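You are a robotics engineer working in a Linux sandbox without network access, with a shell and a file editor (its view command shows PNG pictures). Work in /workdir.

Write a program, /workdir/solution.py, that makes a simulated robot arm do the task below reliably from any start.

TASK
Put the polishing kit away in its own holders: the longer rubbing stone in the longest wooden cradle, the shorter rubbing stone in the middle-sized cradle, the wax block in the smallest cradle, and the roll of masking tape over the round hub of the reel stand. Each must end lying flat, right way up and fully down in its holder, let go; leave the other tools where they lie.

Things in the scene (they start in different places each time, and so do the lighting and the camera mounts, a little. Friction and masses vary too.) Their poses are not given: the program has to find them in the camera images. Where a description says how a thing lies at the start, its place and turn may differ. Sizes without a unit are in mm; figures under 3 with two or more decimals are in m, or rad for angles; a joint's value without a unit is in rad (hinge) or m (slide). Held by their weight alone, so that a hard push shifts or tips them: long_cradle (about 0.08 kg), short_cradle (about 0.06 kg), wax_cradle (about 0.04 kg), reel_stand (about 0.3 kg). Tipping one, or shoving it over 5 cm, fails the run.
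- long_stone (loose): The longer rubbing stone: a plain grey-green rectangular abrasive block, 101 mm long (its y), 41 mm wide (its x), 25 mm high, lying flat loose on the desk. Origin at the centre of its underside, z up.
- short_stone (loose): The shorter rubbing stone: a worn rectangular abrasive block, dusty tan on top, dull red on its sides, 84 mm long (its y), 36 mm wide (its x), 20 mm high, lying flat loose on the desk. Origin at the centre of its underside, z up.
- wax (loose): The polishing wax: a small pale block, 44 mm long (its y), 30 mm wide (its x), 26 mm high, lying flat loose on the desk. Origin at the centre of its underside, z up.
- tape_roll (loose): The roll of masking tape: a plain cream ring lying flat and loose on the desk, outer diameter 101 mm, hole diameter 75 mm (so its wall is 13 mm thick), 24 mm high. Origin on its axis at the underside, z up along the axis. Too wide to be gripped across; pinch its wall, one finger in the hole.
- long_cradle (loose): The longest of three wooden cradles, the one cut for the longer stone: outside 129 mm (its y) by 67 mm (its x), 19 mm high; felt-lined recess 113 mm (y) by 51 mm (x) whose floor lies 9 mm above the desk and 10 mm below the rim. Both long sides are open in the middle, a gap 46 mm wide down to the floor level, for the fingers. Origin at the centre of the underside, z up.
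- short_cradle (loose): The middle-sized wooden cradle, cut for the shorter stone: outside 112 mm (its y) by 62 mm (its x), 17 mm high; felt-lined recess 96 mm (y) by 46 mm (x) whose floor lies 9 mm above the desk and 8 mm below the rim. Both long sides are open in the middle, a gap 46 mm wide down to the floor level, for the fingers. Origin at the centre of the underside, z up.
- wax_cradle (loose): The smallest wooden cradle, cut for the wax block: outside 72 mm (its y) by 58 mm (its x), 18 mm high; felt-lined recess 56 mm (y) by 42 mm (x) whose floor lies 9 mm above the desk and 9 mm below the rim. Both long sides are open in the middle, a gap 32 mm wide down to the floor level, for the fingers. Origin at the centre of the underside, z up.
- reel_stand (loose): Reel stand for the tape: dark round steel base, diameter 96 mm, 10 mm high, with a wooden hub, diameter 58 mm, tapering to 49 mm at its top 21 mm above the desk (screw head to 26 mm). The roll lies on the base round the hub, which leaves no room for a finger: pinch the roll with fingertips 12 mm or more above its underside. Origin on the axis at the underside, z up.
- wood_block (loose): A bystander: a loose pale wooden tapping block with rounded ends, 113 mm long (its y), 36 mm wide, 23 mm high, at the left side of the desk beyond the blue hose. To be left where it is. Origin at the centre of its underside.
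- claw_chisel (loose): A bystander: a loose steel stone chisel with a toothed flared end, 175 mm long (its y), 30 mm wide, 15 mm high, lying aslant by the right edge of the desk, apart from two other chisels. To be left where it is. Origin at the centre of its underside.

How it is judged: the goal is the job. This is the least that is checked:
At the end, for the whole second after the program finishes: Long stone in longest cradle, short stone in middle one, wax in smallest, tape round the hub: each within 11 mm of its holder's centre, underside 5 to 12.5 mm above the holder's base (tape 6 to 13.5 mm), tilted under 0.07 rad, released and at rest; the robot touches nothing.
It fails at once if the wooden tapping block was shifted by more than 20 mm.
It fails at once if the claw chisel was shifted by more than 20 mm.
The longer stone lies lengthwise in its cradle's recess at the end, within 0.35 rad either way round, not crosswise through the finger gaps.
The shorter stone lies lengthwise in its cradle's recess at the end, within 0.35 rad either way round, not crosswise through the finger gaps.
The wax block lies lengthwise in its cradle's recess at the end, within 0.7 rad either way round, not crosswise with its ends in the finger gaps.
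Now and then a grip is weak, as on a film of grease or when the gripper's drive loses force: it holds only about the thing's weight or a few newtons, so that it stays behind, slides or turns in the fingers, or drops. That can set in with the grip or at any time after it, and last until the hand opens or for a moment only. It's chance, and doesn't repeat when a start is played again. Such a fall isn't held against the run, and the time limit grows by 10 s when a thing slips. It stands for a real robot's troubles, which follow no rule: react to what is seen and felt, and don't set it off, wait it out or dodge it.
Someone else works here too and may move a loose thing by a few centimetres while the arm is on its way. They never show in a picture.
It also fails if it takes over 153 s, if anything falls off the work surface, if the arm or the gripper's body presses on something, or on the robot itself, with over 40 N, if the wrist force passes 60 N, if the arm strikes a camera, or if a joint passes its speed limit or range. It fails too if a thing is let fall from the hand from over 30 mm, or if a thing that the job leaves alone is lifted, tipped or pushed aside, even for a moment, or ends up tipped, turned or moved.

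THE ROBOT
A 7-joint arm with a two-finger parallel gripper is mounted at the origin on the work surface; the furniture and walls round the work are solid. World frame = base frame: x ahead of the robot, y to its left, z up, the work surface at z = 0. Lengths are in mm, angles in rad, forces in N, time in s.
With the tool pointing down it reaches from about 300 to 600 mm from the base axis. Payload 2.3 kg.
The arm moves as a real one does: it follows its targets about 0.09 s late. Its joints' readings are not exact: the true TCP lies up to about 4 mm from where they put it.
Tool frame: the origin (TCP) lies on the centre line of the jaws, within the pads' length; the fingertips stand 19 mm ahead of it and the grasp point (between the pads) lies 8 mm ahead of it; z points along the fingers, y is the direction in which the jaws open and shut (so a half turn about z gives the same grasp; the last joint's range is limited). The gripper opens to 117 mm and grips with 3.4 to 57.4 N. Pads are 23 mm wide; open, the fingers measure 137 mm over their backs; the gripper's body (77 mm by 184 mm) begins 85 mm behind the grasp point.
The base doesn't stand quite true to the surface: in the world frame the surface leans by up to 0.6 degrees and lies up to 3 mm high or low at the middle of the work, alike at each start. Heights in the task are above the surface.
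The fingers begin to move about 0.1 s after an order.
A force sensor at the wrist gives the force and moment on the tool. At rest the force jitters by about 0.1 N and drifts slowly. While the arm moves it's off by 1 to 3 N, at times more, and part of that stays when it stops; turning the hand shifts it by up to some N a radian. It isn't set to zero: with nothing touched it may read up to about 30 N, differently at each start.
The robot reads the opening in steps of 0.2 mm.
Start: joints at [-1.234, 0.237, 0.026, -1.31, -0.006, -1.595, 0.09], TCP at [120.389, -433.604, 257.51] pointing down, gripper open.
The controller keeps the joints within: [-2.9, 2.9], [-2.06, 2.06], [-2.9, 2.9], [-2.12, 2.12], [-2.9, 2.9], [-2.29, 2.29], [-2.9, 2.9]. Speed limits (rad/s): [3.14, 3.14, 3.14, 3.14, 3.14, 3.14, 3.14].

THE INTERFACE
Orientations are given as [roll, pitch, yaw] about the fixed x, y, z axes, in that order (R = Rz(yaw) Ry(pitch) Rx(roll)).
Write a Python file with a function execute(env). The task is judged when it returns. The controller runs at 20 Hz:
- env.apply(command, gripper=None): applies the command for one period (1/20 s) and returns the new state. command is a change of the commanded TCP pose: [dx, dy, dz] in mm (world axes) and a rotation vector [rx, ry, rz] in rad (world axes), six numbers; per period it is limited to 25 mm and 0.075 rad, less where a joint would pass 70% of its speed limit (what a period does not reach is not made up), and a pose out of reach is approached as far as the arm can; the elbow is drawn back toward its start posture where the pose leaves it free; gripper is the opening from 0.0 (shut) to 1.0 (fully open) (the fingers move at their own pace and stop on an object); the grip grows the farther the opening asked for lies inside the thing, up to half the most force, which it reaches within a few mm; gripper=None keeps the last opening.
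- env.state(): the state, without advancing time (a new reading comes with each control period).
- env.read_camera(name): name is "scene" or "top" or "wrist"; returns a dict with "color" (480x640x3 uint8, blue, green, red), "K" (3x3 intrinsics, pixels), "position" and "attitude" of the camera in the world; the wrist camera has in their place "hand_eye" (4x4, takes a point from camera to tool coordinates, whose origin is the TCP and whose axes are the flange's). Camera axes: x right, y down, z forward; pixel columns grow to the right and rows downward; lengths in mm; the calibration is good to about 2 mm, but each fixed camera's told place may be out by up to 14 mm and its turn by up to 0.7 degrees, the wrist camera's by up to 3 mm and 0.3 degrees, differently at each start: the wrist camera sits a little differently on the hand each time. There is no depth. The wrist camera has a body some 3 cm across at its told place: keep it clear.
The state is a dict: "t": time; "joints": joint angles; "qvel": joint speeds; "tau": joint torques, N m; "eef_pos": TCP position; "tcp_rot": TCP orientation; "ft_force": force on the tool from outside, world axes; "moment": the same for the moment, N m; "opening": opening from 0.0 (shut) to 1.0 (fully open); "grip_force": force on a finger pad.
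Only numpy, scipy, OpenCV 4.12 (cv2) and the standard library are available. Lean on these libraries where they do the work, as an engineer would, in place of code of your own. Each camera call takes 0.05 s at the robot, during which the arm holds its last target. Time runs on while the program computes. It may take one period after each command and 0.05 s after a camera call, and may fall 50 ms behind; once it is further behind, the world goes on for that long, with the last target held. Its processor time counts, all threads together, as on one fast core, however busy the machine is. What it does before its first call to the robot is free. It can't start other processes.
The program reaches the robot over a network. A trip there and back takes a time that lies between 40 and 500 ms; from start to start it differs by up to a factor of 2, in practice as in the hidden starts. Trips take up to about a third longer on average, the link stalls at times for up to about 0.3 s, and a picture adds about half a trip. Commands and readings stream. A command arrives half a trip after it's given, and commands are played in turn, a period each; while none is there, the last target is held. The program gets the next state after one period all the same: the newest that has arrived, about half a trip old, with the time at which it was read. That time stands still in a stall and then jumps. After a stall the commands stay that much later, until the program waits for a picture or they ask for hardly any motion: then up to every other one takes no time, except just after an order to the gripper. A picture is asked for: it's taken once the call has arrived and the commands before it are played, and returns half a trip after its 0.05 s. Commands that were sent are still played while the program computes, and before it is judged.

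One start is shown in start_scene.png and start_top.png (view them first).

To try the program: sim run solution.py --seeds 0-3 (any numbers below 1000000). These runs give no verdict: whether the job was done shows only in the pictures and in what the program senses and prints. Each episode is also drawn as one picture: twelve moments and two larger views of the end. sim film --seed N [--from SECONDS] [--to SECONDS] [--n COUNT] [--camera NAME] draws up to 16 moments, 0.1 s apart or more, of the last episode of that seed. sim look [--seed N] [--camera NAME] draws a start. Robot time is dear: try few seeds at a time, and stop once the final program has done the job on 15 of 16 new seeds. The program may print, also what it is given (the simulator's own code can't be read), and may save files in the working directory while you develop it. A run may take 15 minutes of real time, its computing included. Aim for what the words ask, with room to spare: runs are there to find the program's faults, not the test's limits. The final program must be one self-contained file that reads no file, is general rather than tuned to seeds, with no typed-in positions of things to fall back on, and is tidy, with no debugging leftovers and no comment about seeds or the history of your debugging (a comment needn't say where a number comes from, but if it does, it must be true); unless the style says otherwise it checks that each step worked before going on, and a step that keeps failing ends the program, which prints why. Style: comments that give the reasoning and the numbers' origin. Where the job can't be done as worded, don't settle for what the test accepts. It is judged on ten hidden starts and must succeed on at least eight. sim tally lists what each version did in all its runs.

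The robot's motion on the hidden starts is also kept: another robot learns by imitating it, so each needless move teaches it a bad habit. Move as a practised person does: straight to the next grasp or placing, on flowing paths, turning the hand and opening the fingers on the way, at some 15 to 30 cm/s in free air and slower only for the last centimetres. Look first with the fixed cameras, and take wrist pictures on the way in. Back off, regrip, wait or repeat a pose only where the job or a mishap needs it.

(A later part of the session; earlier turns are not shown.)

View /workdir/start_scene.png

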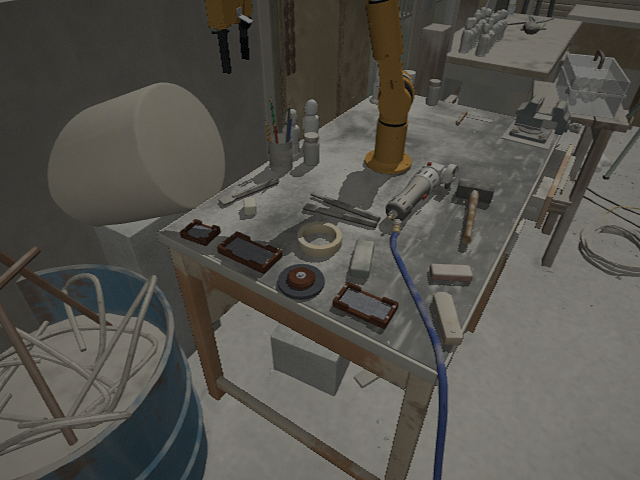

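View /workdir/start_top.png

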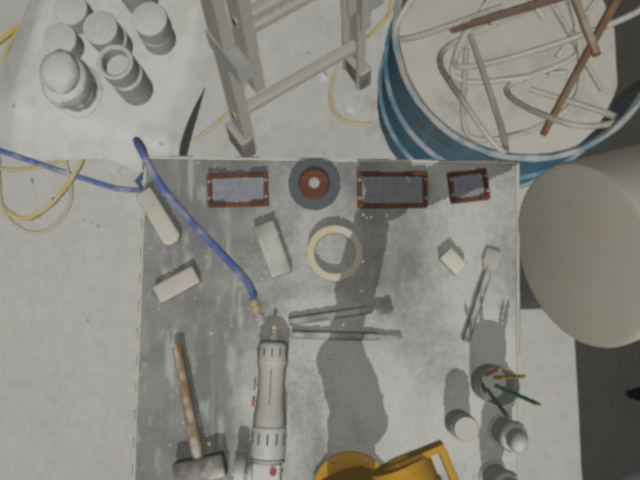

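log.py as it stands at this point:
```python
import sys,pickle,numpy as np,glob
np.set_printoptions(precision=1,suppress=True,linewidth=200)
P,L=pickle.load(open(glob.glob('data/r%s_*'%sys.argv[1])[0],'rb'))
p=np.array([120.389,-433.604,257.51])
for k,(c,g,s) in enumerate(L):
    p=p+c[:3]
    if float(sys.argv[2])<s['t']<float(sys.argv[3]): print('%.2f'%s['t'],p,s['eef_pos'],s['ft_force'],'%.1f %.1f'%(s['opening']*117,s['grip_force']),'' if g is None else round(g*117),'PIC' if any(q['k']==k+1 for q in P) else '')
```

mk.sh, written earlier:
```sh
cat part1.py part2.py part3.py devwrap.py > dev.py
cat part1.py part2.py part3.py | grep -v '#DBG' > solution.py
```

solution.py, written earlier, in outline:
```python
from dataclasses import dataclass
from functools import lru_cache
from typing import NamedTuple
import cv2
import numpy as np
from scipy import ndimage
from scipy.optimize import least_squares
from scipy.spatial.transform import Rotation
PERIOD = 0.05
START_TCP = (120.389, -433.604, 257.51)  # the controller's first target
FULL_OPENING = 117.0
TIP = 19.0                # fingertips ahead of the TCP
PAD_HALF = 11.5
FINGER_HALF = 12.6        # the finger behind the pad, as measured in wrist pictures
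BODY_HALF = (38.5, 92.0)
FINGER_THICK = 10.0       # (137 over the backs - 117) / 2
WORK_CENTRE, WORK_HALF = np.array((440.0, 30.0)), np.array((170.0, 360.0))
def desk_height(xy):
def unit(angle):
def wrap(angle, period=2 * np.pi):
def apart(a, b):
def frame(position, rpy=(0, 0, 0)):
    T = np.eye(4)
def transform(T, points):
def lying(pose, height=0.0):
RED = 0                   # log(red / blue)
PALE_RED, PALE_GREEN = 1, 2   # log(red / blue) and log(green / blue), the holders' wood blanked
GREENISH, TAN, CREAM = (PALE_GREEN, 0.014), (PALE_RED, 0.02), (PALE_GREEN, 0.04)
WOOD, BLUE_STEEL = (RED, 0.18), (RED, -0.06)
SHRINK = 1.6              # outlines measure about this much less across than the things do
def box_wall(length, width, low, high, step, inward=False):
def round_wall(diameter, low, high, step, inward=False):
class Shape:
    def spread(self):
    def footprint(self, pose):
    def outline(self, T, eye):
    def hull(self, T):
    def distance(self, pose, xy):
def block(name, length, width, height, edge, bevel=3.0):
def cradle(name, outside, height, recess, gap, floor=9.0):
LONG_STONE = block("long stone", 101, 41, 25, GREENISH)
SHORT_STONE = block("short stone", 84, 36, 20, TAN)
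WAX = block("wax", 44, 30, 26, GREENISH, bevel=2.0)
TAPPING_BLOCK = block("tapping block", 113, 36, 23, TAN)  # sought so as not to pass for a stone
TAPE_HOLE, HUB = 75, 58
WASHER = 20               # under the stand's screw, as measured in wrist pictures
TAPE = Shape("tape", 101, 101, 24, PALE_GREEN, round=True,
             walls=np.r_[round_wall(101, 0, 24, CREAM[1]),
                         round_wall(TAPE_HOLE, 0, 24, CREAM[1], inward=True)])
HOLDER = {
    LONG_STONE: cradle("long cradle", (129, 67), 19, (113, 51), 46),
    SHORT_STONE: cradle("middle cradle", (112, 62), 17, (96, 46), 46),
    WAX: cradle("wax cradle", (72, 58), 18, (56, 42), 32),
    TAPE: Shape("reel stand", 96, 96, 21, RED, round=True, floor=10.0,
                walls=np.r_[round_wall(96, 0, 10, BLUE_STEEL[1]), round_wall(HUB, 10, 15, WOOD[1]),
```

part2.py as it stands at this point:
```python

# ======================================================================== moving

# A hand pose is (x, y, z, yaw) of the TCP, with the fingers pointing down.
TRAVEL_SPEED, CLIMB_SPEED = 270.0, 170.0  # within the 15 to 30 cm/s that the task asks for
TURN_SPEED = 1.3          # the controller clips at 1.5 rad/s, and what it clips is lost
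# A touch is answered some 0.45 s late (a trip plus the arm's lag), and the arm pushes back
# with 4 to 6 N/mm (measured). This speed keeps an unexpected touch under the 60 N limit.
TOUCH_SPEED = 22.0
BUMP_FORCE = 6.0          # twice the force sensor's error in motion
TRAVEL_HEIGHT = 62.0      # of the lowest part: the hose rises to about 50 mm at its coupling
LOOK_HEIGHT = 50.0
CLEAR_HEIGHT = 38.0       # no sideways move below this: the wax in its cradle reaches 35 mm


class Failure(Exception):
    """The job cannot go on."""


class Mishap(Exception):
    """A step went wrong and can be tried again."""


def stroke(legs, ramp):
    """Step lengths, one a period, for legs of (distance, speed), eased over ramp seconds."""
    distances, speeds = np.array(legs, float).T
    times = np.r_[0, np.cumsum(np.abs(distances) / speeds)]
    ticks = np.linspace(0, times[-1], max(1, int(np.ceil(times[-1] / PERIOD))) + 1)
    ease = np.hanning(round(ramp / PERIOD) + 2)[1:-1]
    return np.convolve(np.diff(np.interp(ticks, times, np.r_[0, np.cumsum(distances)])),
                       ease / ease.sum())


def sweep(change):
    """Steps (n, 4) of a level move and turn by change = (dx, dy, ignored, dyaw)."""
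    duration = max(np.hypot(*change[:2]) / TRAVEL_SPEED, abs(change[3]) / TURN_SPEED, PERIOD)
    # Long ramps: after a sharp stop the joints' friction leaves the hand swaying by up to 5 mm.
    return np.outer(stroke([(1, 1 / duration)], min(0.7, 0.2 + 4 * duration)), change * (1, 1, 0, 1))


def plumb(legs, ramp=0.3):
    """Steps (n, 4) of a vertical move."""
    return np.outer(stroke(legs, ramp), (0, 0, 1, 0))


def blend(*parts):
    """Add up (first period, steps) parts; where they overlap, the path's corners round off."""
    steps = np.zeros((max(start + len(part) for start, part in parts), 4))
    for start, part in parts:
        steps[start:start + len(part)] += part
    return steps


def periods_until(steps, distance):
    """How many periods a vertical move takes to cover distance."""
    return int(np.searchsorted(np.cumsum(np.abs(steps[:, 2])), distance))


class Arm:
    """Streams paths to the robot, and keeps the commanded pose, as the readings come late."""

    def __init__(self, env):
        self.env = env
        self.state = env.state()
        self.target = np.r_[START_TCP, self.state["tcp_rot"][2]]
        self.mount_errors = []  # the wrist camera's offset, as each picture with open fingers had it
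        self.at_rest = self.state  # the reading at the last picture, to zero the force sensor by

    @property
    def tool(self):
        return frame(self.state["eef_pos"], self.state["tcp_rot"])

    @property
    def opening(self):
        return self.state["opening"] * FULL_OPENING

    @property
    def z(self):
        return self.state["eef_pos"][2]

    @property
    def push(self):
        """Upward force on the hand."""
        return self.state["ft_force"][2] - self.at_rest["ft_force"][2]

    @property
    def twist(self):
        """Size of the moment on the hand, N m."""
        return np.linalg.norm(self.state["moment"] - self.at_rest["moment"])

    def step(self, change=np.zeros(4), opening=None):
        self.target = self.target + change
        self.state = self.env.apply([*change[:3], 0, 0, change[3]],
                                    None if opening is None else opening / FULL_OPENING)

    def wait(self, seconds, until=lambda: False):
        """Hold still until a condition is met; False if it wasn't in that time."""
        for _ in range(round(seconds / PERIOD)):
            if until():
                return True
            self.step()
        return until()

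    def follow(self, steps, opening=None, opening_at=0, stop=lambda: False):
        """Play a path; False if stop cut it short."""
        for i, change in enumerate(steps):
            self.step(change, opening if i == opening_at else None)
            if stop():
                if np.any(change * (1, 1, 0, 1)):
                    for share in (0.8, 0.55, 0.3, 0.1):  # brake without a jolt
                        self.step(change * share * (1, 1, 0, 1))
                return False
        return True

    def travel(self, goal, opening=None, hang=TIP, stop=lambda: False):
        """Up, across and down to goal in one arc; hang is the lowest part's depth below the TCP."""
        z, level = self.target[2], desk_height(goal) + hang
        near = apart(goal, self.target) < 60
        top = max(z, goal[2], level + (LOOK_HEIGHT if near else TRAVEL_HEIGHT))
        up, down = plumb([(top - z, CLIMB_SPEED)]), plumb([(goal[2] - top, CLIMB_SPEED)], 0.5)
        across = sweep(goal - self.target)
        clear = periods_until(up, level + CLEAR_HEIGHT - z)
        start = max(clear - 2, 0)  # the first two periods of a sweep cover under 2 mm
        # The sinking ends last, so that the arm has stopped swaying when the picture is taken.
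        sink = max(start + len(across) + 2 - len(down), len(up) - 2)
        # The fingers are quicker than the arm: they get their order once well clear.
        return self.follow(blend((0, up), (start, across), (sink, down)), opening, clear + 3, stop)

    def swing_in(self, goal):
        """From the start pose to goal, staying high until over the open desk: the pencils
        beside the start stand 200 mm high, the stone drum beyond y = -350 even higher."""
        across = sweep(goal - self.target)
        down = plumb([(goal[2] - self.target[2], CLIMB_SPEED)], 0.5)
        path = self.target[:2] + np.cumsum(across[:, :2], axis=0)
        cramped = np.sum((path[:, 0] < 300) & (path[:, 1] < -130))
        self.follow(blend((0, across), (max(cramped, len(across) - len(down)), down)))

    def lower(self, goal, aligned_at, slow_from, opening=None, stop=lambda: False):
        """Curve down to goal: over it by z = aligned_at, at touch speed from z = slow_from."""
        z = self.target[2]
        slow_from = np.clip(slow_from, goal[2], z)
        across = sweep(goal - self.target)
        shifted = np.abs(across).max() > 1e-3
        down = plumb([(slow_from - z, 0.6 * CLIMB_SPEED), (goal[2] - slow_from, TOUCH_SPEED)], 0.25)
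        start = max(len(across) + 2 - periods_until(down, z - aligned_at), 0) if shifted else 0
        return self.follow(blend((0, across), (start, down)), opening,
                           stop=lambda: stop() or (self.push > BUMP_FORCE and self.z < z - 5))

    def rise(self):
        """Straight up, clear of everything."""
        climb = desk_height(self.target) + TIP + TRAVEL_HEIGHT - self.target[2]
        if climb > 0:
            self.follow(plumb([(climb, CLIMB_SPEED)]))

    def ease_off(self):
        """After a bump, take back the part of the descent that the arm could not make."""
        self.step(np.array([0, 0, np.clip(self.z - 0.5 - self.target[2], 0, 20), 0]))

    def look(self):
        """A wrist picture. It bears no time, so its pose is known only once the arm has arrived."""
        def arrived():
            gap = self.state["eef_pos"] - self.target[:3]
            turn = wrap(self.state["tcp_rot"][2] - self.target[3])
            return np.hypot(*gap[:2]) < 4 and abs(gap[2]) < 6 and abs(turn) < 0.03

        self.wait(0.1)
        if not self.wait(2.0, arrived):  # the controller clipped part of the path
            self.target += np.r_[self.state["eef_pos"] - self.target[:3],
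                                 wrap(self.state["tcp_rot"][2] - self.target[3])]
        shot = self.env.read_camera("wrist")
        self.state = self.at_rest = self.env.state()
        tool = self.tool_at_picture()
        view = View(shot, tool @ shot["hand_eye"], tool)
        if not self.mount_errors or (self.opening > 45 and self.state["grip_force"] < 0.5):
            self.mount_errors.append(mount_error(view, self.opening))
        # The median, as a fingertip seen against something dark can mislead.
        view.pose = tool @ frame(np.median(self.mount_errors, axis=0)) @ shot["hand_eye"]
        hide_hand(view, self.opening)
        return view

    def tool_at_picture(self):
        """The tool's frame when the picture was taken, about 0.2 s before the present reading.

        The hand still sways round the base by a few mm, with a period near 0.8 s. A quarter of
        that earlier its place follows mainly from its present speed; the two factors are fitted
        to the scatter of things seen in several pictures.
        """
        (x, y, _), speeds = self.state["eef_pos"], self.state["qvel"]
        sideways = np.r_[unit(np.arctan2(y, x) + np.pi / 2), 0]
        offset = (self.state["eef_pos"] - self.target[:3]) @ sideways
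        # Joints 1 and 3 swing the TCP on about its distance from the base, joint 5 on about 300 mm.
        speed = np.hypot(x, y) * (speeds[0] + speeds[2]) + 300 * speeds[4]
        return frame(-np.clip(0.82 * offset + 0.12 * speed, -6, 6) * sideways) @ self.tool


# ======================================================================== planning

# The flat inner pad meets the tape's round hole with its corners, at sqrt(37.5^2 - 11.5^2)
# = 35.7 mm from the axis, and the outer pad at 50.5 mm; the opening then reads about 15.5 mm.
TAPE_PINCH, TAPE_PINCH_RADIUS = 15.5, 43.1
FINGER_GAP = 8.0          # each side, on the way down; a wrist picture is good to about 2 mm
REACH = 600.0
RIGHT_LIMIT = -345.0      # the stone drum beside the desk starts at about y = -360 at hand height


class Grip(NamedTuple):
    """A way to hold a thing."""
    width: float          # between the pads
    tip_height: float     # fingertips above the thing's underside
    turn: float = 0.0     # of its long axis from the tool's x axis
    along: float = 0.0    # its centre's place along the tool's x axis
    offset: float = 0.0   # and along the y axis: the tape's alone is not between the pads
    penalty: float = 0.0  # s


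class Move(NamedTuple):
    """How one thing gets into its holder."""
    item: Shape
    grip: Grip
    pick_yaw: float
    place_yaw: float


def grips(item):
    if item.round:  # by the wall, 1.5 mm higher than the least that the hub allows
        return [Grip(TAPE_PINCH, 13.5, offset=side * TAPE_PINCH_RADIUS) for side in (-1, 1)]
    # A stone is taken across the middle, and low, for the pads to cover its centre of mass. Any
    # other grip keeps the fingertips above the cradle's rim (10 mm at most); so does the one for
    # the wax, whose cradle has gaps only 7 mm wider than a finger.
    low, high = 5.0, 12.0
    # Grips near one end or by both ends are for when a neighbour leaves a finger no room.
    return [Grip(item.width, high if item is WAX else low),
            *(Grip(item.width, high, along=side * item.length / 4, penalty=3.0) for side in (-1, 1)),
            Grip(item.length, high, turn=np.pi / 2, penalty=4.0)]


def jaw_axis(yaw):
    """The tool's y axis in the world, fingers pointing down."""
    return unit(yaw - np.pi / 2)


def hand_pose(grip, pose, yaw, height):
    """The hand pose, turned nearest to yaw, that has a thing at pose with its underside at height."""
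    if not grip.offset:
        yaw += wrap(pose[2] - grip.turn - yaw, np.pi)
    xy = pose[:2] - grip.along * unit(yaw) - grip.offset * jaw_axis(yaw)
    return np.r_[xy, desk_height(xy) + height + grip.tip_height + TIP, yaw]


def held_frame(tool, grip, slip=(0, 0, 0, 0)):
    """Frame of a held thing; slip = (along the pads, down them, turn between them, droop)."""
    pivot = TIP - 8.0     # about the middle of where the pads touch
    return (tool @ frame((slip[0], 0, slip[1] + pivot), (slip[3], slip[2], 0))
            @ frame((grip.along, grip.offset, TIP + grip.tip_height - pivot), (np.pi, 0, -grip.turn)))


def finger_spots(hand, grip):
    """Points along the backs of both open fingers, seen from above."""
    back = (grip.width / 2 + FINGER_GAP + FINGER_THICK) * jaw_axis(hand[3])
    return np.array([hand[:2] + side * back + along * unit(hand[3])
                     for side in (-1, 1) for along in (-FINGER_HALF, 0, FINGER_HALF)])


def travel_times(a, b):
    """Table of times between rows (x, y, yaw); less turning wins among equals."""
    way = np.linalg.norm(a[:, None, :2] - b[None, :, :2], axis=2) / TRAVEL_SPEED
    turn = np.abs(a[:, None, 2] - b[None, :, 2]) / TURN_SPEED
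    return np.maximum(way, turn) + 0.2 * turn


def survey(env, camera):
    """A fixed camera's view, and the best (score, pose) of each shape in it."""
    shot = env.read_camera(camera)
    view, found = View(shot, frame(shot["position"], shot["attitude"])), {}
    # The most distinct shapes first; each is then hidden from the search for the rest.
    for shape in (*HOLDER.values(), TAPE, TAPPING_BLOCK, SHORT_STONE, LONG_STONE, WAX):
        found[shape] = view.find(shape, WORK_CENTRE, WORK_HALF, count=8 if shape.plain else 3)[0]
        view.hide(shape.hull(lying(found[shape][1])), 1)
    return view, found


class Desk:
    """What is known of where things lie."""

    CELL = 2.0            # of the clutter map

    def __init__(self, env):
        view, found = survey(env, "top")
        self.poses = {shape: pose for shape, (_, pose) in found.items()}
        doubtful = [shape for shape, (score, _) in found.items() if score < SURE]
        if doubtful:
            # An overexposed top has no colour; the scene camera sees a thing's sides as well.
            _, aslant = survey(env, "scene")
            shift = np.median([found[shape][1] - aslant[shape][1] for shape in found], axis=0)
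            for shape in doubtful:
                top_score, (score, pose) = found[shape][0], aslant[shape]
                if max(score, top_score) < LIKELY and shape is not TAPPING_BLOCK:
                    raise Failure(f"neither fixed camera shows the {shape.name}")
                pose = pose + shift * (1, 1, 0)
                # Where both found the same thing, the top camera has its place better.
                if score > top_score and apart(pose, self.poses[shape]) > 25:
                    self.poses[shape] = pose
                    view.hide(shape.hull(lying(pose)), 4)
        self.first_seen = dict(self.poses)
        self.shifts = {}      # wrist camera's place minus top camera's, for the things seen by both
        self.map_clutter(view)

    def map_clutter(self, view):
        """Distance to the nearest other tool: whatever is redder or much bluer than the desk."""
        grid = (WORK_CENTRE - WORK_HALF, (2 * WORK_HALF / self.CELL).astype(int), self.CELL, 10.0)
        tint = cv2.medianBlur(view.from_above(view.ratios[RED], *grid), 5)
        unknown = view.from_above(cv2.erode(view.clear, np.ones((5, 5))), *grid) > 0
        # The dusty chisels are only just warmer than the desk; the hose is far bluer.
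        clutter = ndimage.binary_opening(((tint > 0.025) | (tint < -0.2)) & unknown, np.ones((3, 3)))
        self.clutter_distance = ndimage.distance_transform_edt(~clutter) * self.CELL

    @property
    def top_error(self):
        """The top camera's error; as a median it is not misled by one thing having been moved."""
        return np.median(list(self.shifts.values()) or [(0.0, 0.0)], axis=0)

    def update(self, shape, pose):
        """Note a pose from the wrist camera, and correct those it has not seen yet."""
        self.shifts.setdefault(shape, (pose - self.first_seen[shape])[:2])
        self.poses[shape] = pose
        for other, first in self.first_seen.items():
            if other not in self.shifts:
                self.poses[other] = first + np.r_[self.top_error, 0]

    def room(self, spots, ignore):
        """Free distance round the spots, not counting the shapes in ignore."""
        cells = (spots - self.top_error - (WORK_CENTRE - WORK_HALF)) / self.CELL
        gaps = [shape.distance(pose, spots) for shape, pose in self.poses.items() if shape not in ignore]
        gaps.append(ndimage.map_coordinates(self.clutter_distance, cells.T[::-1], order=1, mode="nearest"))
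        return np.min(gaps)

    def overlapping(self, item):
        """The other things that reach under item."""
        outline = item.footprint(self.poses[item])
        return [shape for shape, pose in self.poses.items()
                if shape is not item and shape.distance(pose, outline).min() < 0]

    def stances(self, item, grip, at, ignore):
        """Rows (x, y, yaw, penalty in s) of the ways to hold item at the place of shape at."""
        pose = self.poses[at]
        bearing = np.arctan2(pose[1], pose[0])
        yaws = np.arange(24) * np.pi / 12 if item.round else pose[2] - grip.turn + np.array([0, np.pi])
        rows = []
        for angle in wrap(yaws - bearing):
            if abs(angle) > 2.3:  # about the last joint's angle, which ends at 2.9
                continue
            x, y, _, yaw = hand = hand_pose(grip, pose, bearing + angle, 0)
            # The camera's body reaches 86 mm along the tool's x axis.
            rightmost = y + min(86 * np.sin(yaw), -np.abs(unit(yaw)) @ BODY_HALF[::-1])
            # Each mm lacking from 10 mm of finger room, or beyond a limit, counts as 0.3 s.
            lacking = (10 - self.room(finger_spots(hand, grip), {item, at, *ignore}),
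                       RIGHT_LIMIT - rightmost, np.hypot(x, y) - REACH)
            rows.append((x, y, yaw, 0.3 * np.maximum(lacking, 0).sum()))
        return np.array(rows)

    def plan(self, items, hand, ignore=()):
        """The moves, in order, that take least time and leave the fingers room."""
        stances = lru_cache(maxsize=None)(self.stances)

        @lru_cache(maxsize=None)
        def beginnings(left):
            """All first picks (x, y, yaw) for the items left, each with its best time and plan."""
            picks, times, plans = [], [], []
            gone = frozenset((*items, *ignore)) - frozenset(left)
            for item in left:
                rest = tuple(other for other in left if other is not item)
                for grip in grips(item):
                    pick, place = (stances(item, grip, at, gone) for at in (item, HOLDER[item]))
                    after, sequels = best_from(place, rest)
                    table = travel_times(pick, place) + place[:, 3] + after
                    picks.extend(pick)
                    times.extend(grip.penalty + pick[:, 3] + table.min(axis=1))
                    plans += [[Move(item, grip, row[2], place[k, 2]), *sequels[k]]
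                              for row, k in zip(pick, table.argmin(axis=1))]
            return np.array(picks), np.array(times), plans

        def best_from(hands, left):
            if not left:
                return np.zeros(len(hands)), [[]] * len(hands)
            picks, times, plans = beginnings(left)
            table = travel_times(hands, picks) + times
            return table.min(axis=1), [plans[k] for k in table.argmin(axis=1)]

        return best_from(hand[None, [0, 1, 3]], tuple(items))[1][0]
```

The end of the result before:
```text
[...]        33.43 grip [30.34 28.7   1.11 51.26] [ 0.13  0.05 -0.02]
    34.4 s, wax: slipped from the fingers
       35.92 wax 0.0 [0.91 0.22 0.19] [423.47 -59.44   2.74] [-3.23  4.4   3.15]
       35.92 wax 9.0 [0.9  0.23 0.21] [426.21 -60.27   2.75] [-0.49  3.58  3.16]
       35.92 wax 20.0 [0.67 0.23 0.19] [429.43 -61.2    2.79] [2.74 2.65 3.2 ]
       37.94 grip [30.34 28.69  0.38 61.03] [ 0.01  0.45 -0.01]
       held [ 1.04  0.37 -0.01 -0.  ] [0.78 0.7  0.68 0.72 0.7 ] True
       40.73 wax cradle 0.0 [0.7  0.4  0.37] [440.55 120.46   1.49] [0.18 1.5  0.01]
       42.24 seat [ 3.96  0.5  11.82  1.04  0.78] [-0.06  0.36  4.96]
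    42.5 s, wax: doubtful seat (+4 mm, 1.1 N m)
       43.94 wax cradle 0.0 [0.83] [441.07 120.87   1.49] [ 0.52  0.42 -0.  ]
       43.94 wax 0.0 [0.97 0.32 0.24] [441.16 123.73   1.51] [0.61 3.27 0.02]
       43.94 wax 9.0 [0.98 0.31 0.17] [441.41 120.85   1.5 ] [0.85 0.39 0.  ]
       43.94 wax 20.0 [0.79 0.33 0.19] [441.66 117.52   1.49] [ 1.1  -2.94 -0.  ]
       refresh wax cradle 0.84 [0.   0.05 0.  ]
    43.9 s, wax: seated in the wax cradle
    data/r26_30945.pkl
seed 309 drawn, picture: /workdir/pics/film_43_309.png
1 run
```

```bash
cd /workdir && python3 log.py 26 22.4 25.2; ls data | tail -30; ls
```

```text
22.66 [380.9 240.5  65.7] [381.6 239.6  66.7] [-0.6  1.8 -8.7] 31.5 0.0 32 
22.72 [381.  240.5  65.7] [381.6 239.7  66.6] [-0.7  2.3 -8.9] 31.5 0.0  
22.77 [381.2 240.4  65.7] [381.6 239.7  66.6] [-0.5  2.1 -8.9] 31.5 0.0  
22.82 [381.4 240.3  65.7] [381.4 239.9  66.5] [-0.7  2.1 -9. ] 31.5 0.0  
22.84 [381.6 240.3  65.3] [381.4 240.   66.5] [-0.4  2.1 -8.9] 31.5 0.0  
22.86 [381.8 240.2  63.7] [381.4 240.   66.5] [-0.5  2.1 -8.9] 31.5 0.0  
22.91 [381.9 240.1  60.5] [381.3 240.1  66.5] [-0.4  2.1 -8.9] 31.5 0.0  
22.98 [381.9 240.1  56.1] [381.2 240.4  66.4] [-0.9  2.2 -8.9] 31.5 0.0  
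23.07 [381.9 240.1  51.3] [381.2 240.4  66.4] [-0.8  2.2 -8.9] 31.5 0.0  
23.12 [381.9 240.1  46.8] [381.4 240.3  66.1] [-0.4  2.2 -8.9] 31.5 0.0  
23.17 [381.9 240.1  43.2] [381.8 240.4  65.5] [-1.3  1.9 -8.4] 31.5 0.0  
23.21 [381.9 240.1  41. ] [382.3 240.6  64.3] [-0.9  2.7 -7.9] 31.5 0.0  
23.26 [381.9 240.1  39.6] [382.6 240.7  61.2] [-0.2  2.5 -8.8] 31.5 0.0  
23.30 [381.9 240.1  38.6] [382.6 240.6  57.7] [-0.6  2.4 -8.1] 31.5 0.0  
23.35 [381.9 240.1  37.5] [382.4 240.3  52.9] [-1.1  2.2 -8.8] 31.5 0.0  
23.42 [381.9 240.1  36.5] [381.9 239.9  47.1] [-1.2  1.7 -8.9] 31.5 0.0  
23.47 [381.9 240.1  35.5] [381.9 239.8  44. ] [-0.6  1.1 -4.7] 31.5 2.0  
23.51 [381.9 240.1  34.4] [381.8 240.5  42.7] [-2.3  2.3 -3.6] 31.5 1.7  
23.56 [381.9 240.1  33.4] [381.6 241.9  40.6] [-0.9  1.8 -8.3] 31.5 0.0  
23.61 [381.9 240.1  32.3] [381.1 242.9  38.7] [-1.4  2.9 -8.9] 31.5 0.0  
23.65 [381.9 240.1  31.3] [381.2 242.4  37.8] [-1.   2.3 -8.1] 31.5 0.0  
23.70 [381.9 240.1  30.3] [381.5 241.8  36.8] [-1.8  3.1 -7.2] 31.5 0.9  
23.74 [381.9 240.1  29.6] [381.5 241.8  36.4] [-1.2  2.7 -7.2] 31.5 0.5  
23.80 [381.9 240.1  29.3] [381.4 241.8  34.9] [-1.4  2.9 -7.6] 31.5 0.7  
23.86 [381.9 240.1  29.2] [381.4 241.8  34. ] [-1.6  3.3 -6.9] 31.5 0.8  
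23.91 [381.9 240.1  29.2] [381.5 241.7  32.9] [-2.   3.7 -6.1] 31.5 1.0 6 
23.96 [381.9 240.1  29.2] [381.5 241.7  32.1] [-2.1  3.9 -6.2] 31.5 1.2  
24.01 [381.9 240.1  29.2] [381.5 241.7  31.4] [-2.4  4.  -5.6] 31.5 1.3  
24.02 [381.9 240.1  29.2] [381.5 241.7  31.2] [-2.5  3.9 -5.7] 31.5 1.4  
24.07 [381.9 240.1  29.2] [381.5 241.7  30.4] [-2.3  4.5 -5.3] 31.5 1.5  
24.15 [381.9 240.1  29.2] [381.5 241.7  29.8] [-2.5  4.5 -4.6] 31.5 1.7  
24.21 [381.9 240.1  29.2] [381.5 241.7  29.7] [-2.6  4.6 -4.1] 31.5 1.8  
24.26 [381.9 240.1  29.2] [382.2 240.8  29. ] [-0.8  2.2 -9.2] 27.7 0.0  
24.32 [381.9 240.1  29.2] [383.1 238.6  28.5] [-1.   2.3 -9.5] 16.9 15.0  
24.37 [381.9 240.1  29.2] [384.1 237.   28.5] [ 0.2  0.8 -8.1] 16.5 26.5  
24.41 [381.9 240.1  29.7] [384.2 237.   28.5] [-0.4  0.6 -7.9] 16.5 26.5  
24.46 [381.9 240.1  31.5] [383.8 237.6  28.5] [-0.5  1.5 -8.6] 16.5 26.5  
24.50 [381.9 240.1  35.6] [383.7 237.8  28.5] [-0.9  1.9 -8.6] 16.5 26.4  
24.54 [381.9 240.1  41.9] [383.7 237.7  28.5] [-0.8  1.8 -8.7] 16.5 26.4  
24.59 [381.9 240.1  49.6] [383.7 237.7  28.5] [-0.8  1.7 -8.5] 16.5 26.4  
24.66 [381.9 240.1  57.8] [383.7 237.6  28.5] [-0.7  1.7 -8.7] 16.5 26.4  
24.71 [382.1 239.7  66. ] [383.4 237.5  28.5] [-0.3  1.3 -8.9] 16.5 26.4  
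24.77 [382.4 238.8  74.2] [382.2 237.4  28.5] [-0.3  1.7 -8.1] 16.5 26.4  
24.82 [383.1 237.   81.9] [379.9 236.6  29.4] [ -0.7   1.7 -10.8] 16.5 26.5  
24.83 [384.3 234.   88.2] [379.  236.2  30.3] [ -0.8   1.8 -11.2] 16.5 26.5  
24.88 [386.1 229.5  92.3] [377.2 235.3  35.6] [ -1.2   1.8 -10.6] 16.5 26.5  
24.97 [388.5 223.5  94.1] [377.8 236.1  48.4] [-1.8  2.1 -9.8] 16.5 26.5  
24.99 [391.5 215.8  94.6] [378.5 236.6  52.6] [-1.4  1.6 -9.5] 16.5 26.5  
25.04 [395.1 206.6  94.6] [380.  237.7  60.8] [-0.9  1.2 -9.1] 16.5 26.5  
25.10 [399.2 196.2  94.6] [380.2 238.   70.5] [-1.1  1.9 -9.7] 16.5 26.5  
25.15 [403.7 185.   94.6] [380.2 237.8  77.9] [-0.5  2.2 -9.1] 16.5 26.5  
p0.pkl
r10_30103.pkl
r11_28191.pkl
r12_29647.pkl
r13_27641.pkl
r14_28037.pkl
r15_29089.pkl
r16_27446.pkl
r17_27806.pkl
r18_27647.pkl
r19_30145.pkl
r20_28579.pkl
r21_29400.pkl
r22_26924.pkl
r23_27449.pkl
r24_28672.pkl
r25_30790.pkl
r26_30945.pkl
r5_30718.pkl
r6_29715.pkl
r7_29014.pkl
r8_30452.pkl
r9_27772.pkl
s27772.pkl
s28191.pkl
t27772.pkl
t28191.pkl
a.png
b.png
data
dev.py
dev_drop.py
dev_move.py
devwrap.py
ends.py
inject_drop.py
inject_move.py
log.py
log2.py
looks
m.png
mk.sh
part1.py
part2.py
part3.py
pics
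probe.py
rows.pkl
scenes
show.py
solution.py
start_scene.png
start_top.png
t.py
t10.py
t11.py
t12.py
t13.py
t14.py
t15.py
t16.py
t2.py
t3.py
t4.py
t5.py
t6.py
t7.py
t8.py
t9.py
tri.py
```

```bash
cd /workdir && cat t15.py; cat t14.py | head -60; ls looks | head -5; ls looks | wc -l
```

```text
from solution import *
import pickle,glob,time
from multiprocessing import Pool
np.set_printoptions(precision=2,suppress=True,linewidth=220)
Desk.AREA=(WORK_CENTRE,WORK_HALF)
S=(*HOLDER.values(), TAPE, TAPPING_BLOCK, SHORT_STONE, LONG_STONE, WAX)
K=pickle.load(open('data/s27772.pkl','rb'))[0][0]['K']
def one(f):
    if f.endswith('png'): c={'K':K,'color':cv2.imread(f),'position':(290,55,1355),'attitude':(-3.042,-.008,-1.571)}
    else: c=pickle.load(open(f,'rb'))[0][0]
    v=View(c,frame(c['position'],c['attitude']));o=[]
    for s in S:
        cand=v.candidates(s,np.array(Desk.AREA[0]),Desk.AREA[1],0,16);r=v.find(s,*Desk.AREA,count=16 if s.plain else 3)
        rank=[np.hypot(*(q-r[0][1])[:2])<10 for q in cand].index(True)
        o.append((r[0][0],r[0][0]-max([a for a,b in r if np.hypot(*(b-r[0][1])[:2])>15]+[0]),rank,*r[0][1][:2]));v.hide(s.hull(lying(r[0][1])),1)
    return o
F=sorted(glob.glob('looks/*'))+sorted(glob.glob('data/r*'))
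A=np.array(Pool(4).map(one,F))
for i,s in enumerate(S): print(s.name,'score',np.sort(A[:,i,0])[:4],'margin',np.sort(A[:,i,1])[:4],[F[k][-13:] for k in np.argsort(A[:,i,1])[:2]],'rank',np.sort(A[:,i,2])[-4:],A[:,i,3:].min(0).round(),A[:,i,3:].max(0).round())
bad=np.argsort(A[:,6:,1].min(1))[:8];ims=[]
for k in bad:
    print(F[k],A[k,6:].round(2).tolist())
    if not F[k].endswith('png'): continue
    c={'K':K,'color':cv2.imread(F[k])};v=View(c,frame((290,55,1355),(-3.042,-.008,-1.571)));im=c['color'].copy()
    for i,col in ((6,(0,255,0)),(7,(0,0,255)),(8,(255,0,0))): cv2.circle(im,tuple(v.project(np.r_[A[k,i,3:],20]).astype(int).tolist()),2,col,-1)
    g=cv2.cvtColor(np.clip(128+v.ratios[2]*1500,0,255).astype('u1'),8)
    ims.append(cv2.resize(np.hstack([im[125:345,120:540],g[125:345,120:540]]),None,fx=1.15,fy=1.15))
ims+=[0*ims[0]]*(len(ims)%2)
cv2.imwrite('a.png',np.vstack([np.hstack(ims[i:i+2]) for i in range(0,len(ims),2)]))
from solution import *
import pickle,glob
np.set_printoptions(precision=2,suppress=True,linewidth=220)
P,L=pickle.load(open(glob.glob('data/r20_*')[0],'rb'));c=P[0]
v=View(c,frame(c['position'],c['attitude']))
for s in (*HOLDER.values(), TAPE, TAPPING_BLOCK, LONG_STONE, SHORT_STONE, WAX):
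    r=v.find(s,*Desk.AREA,count=8);print(s.name,[(round(a,2),b) for a,b in r[:8 if s is WAX else 2]]);v.hide(s.hull(lying(r[0][1])),1)
g=lambda a:cv2.cvtColor(np.clip(128+a*1500,0,255).astype('u1'),8)
z=lambda i:cv2.resize(i[110:350,240:560],None,fx=2,fy=2,interpolation=cv2.INTER_CUBIC)
P2,L2=pickle.load(open(glob.glob('data/r22_*')[0],'rb'))
pk=lambda t:min(P2,key=lambda c:abs(c['state']['t']-t))
cv2.imwrite('a.png',np.vstack([np.hstack([z(c['color']),z(g(v.ratios[2])),z(g(v.ratios[1]))]),np.hstack([pk(18.3)['color'],g(View(pk(18.3),np.eye(4)).ratios[0]/4),pk(31.3)['color']])]))
for _,_,s in L2:
    if 28<s['t']<33 and (abs(s['grip_force']-28.69)>.1): print(s['t'],s['grip_force'],s['eef_pos'],s['ft_force'],s['moment'])
top_100.png
top_101.png
top_102.png
top_103.png
top_104.png
140
```

```bash
cd /workdir && cat > t17.py <<'E'
from solution import *
import pickle,glob,sys
from multiprocessing import Pool
np.set_printoptions(precision=1,suppress=True,linewidth=220)
K=pickle.load(open('data/s27772.pkl','rb'))[0][0]['K']
class E:
    def __init__(s,c): s.c=c
    def read_camera(s,n): return s.c
def one(f):
    if f.endswith('png'): c={'K':K,'color':cv2.imread(f),'position':(290,55,1355),'attitude':(-3.042,-.008,-1.571)}
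    else: c=pickle.load(open(f,'rb'))[0][0]
    try: d=Desk(E(c))
    except Failure as e: return None
    v=View(c,frame(c['position'],c['attitude']))
    for s,p in d.poses.items(): v.hide(s.hull(lying(p)),1)
    grid=(WORK_CENTRE-WORK_HALF,(2*WORK_HALF/2).astype(int),2.,10.)
    tint=cv2.medianBlur(v.from_above(v.ratios[RED],*grid),5)
    unk=v.from_above(cv2.erode(v.clear,np.ones((5,5))),*grid)>0
    hose=ndimage.binary_opening((tint<-.2)&unk,np.ones((3,3)))
    hd=ndimage.distance_transform_edt(~hose)*2
    im=v.from_above(c['color'],*grid); im[d.clutter_distance<=0]//=2
    o=[]
    for m in d.plan(list(HOLDER),np.r_[START_TCP,-1.3]):
        for at,yaw in((m.item,m.pick_yaw),(HOLDER[m.item],m.place_yaw)):
            sp=finger_spots(hand_pose(m.grip,d.poses[at],yaw,0),m.grip)
            cells=(sp-grid[0])/2
            h=ndimage.map_coordinates(hd,cells.T[::-1],order=1,mode='nearest')
            for q in cells: cv2.circle(im,tuple(np.round(q).astype(int).tolist()),1,(0,0,255),-1)
            o.append((h.min(),at.name,sp[h.argmin()],m.grip.penalty))
    return f,o,im
if __name__=='__main__':
    F=sorted(glob.glob('looks/*'))+sorted(glob.glob('data/r*'))
    R=[r for r in Pool(4).map(one,F) if r]
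    rows=sorted([(h,n,s,p,f) for f,o,_ in R for h,n,s,p in o],key=lambda r:r[0])
    print(len(R),'fallback grips',[(r[1],r[4]) for r in rows if r[3]])
    for r in rows[:40]: print('%.0f'%r[0],*r[1:])
    I={f:im for f,_,im in R}; fs=list(dict.fromkeys(r[4] for r in rows))[:12]
    ims=[cv2.resize(I[f][170:].transpose(1,0,2)[::-1,::-1],None,fx=2,fy=2) for f in fs]
    for i,f in zip(ims,fs): cv2.putText(i,f[-13:],(5,15),0,.5,(0,255,0),1)
    cv2.imwrite('a.png',np.vstack([np.hstack(ims[i:i+4]) for i in range(0,12,4)]))
E
python3 t17.py
```

View /workdir/a.png

```text
161 fallback grips [('wax cradle', 'looks/top_125.png'), ('wax', 'looks/top_125.png')]
10 tape [417.7 203.7] 0.0 data/r26_30945.pkl
10 reel stand [599.2 -60.4] 0.0 looks/top_238.png
10 reel stand [ 575.8 -166.6] 0.0 data/r6_29715.pkl
12 long cradle [573.4 -92.1] 0.0 looks/top_101.png
12 middle cradle [ 587.8 -110. ] 0.0 looks/top_229.png
13 wax cradle [ 563.3 -240.3] 0.0 looks/top_101.png
13 middle cradle [587.3 -97.5] 0.0 data/r23_27449.pkl
13 long cradle [ 582.9 -240.9] 0.0 looks/top_114.png
13 long cradle [584.9 -93. ] 0.0 data/r18_27647.pkl
13 reel stand [ 586.8 -179.7] 0.0 looks/top_229.png
13 long cradle [ 590.9 -105.4] 0.0 data/r5_30718.pkl
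14 reel stand [606.5 -82.4] 0.0 looks/top_220.png
14 long cradle [ 575.9 -115.7] 0.0 looks/top_214.png
14 long cradle [569.8 -85.5] 0.0 looks/top_237.png
14 long cradle [ 566.1 -209.1] 0.0 looks/top_149.png
14 long cradle [ 575.1 -103.9] 0.0 looks/top_192.png
14 long stone [401.8 171.6] 0.0 data/r19_30145.pkl
14 middle cradle [565.5 -82.7] 0.0 looks/top_141.png
14 long cradle [ 588.5 -118.9] 0.0 looks/top_228.png
15 middle cradle [ 572.7 -100. ] 0.0 looks/top_118.png
15 middle cradle [581.5 -81.9] 0.0 looks/top_100.png
15 reel stand [ 553.3 -188. ] 0.0 looks/top_197.png
15 middle cradle [571.2 -91.3] 0.0 data/r21_29400.pkl
15 wax cradle [573.2 -95.1] 0.0 data/r6_29715.pkl
15 wax cradle [580.  -87.1] 0.0 looks/top_157.png
15 wax cradle [ 587.4 -129.3] 0.0 looks/top_108.png
16 wax cradle [ 582.4 -224.5] 0.0 looks/top_119.png
16 middle cradle [ 564.5 -111. ] 0.0 looks/top_209.png
16 long cradle [577.4 -82.3] 0.0 looks/top_182.png
16 middle cradle [ 577.1 -103.7] 0.0 looks/top_232.png
16 long cradle [572.2 -86.2] 0.0 looks/top_190.png
16 long cradle [ 587.6 -124.9] 0.0 looks/top_233.png
16 long cradle [ 560.2 -243.4] 0.0 looks/top_174.png
16 long cradle [569.5 -86.2] 0.0 looks/top_103.png
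17 tape [381.6 184.4] 0.0 looks/top_116.png
17 wax cradle [ 583.3 -204.7] 0.0 looks/top_187.png
17 long cradle [ 567.3 -192.8] 0.0 looks/top_236.png
17 middle cradle [574.8 -76.5] 0.0 looks/top_121.png
17 reel stand [ 583.  -160.7] 0.0 looks/top_140.png
17 middle cradle [ 581.  -117.9] 0.0 data/r25_30790.pkl
```

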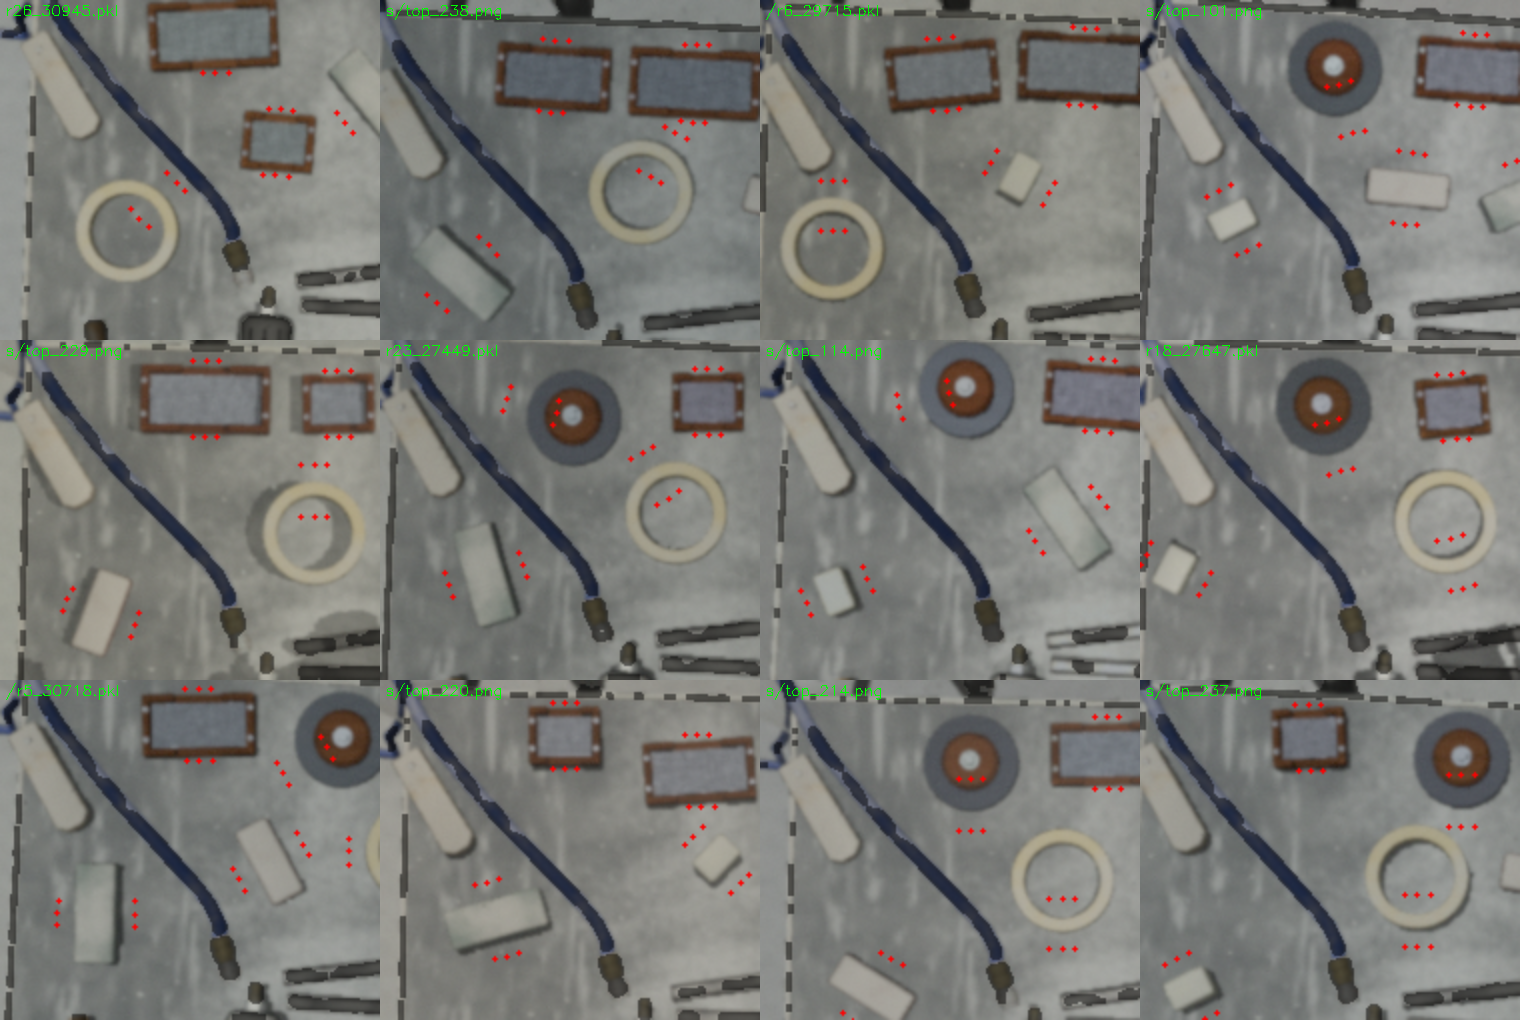

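```bash
cd /workdir && python3 - <<'E'
s=open('part2.py').read()
old='''            # Each mm lacking from 10 mm of finger room, or beyond a limit, counts as 0.3 s.
            lacking = (10 - self.room(finger_spots(hand, grip), {item, at, *ignore}),
                       RIGHT_LIMIT - rightmost, np.hypot(x, y) - REACH)
            rows.append((x, y, yaw, 0.3 * np.maximum(lacking, 0).sum()))
'''
new='''            room = self.room(finger_spots(hand, grip), {item, at, *ignore})
            # Each mm lacking from 10 mm of finger room, or beyond a limit, counts as 0.3 s.
            lacking = (10 - room, RIGHT_LIMIT - rightmost, np.hypot(x, y) - REACH)
            penalty = 0.3 * np.maximum(lacking, 0).sum()
            # The tape can be pinched on any side, so more room is worth a short detour: by touch,
            # the hose reaches about 10 mm beyond its outline in the top picture.
            if item.round:
                penalty += 0.06 * max(25 - room, 0)
            rows.append((x, y, yaw, penalty))
'''
assert old in s
open('part2.py','w').write(s.replace(old,new))
t=open('t17.py').read()
t=t.replace("for h,n,s,p in o],key","for h,n,s,p in o if s[1]>50 or p],key").replace("rows[:40]","rows[:14]")
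open('t17.py','w').write(t)
E
sh mk.sh && python3 t17.py
```

View /workdir/a.png

```text
161 fallback grips [('wax cradle', 'looks/top_125.png'), ('wax', 'looks/top_125.png')]
14 long stone [401.8 171.6] 0.0 data/r19_30145.pkl
18 long stone [386.9 170.9] 0.0 looks/top_144.png
18 wax [394.9 172. ] 0.0 looks/top_154.png
18 long stone [392.1 208.4] 0.0 looks/top_113.png
20 short stone [398.1 155.3] 0.0 looks/top_112.png
21 short stone [396.9 143.3] 0.0 looks/top_104.png
22 wax [429.1 187.5] 0.0 looks/top_166.png
22 reel stand [463.2 219.4] 0.0 looks/top_223.png
22 short stone [382. 245.] 0.0 looks/top_221.png
23 reel stand [472.1 230. ] 0.0 looks/top_207.png
24 tape [446.8 248.7] 0.0 data/r26_30945.pkl
25 tape [407.5 244.8] 0.0 looks/top_112.png
25 tape [366.1 243.7] 0.0 looks/top_161.png
26 wax [424.7 152.2] 0.0 looks/top_213.png
```

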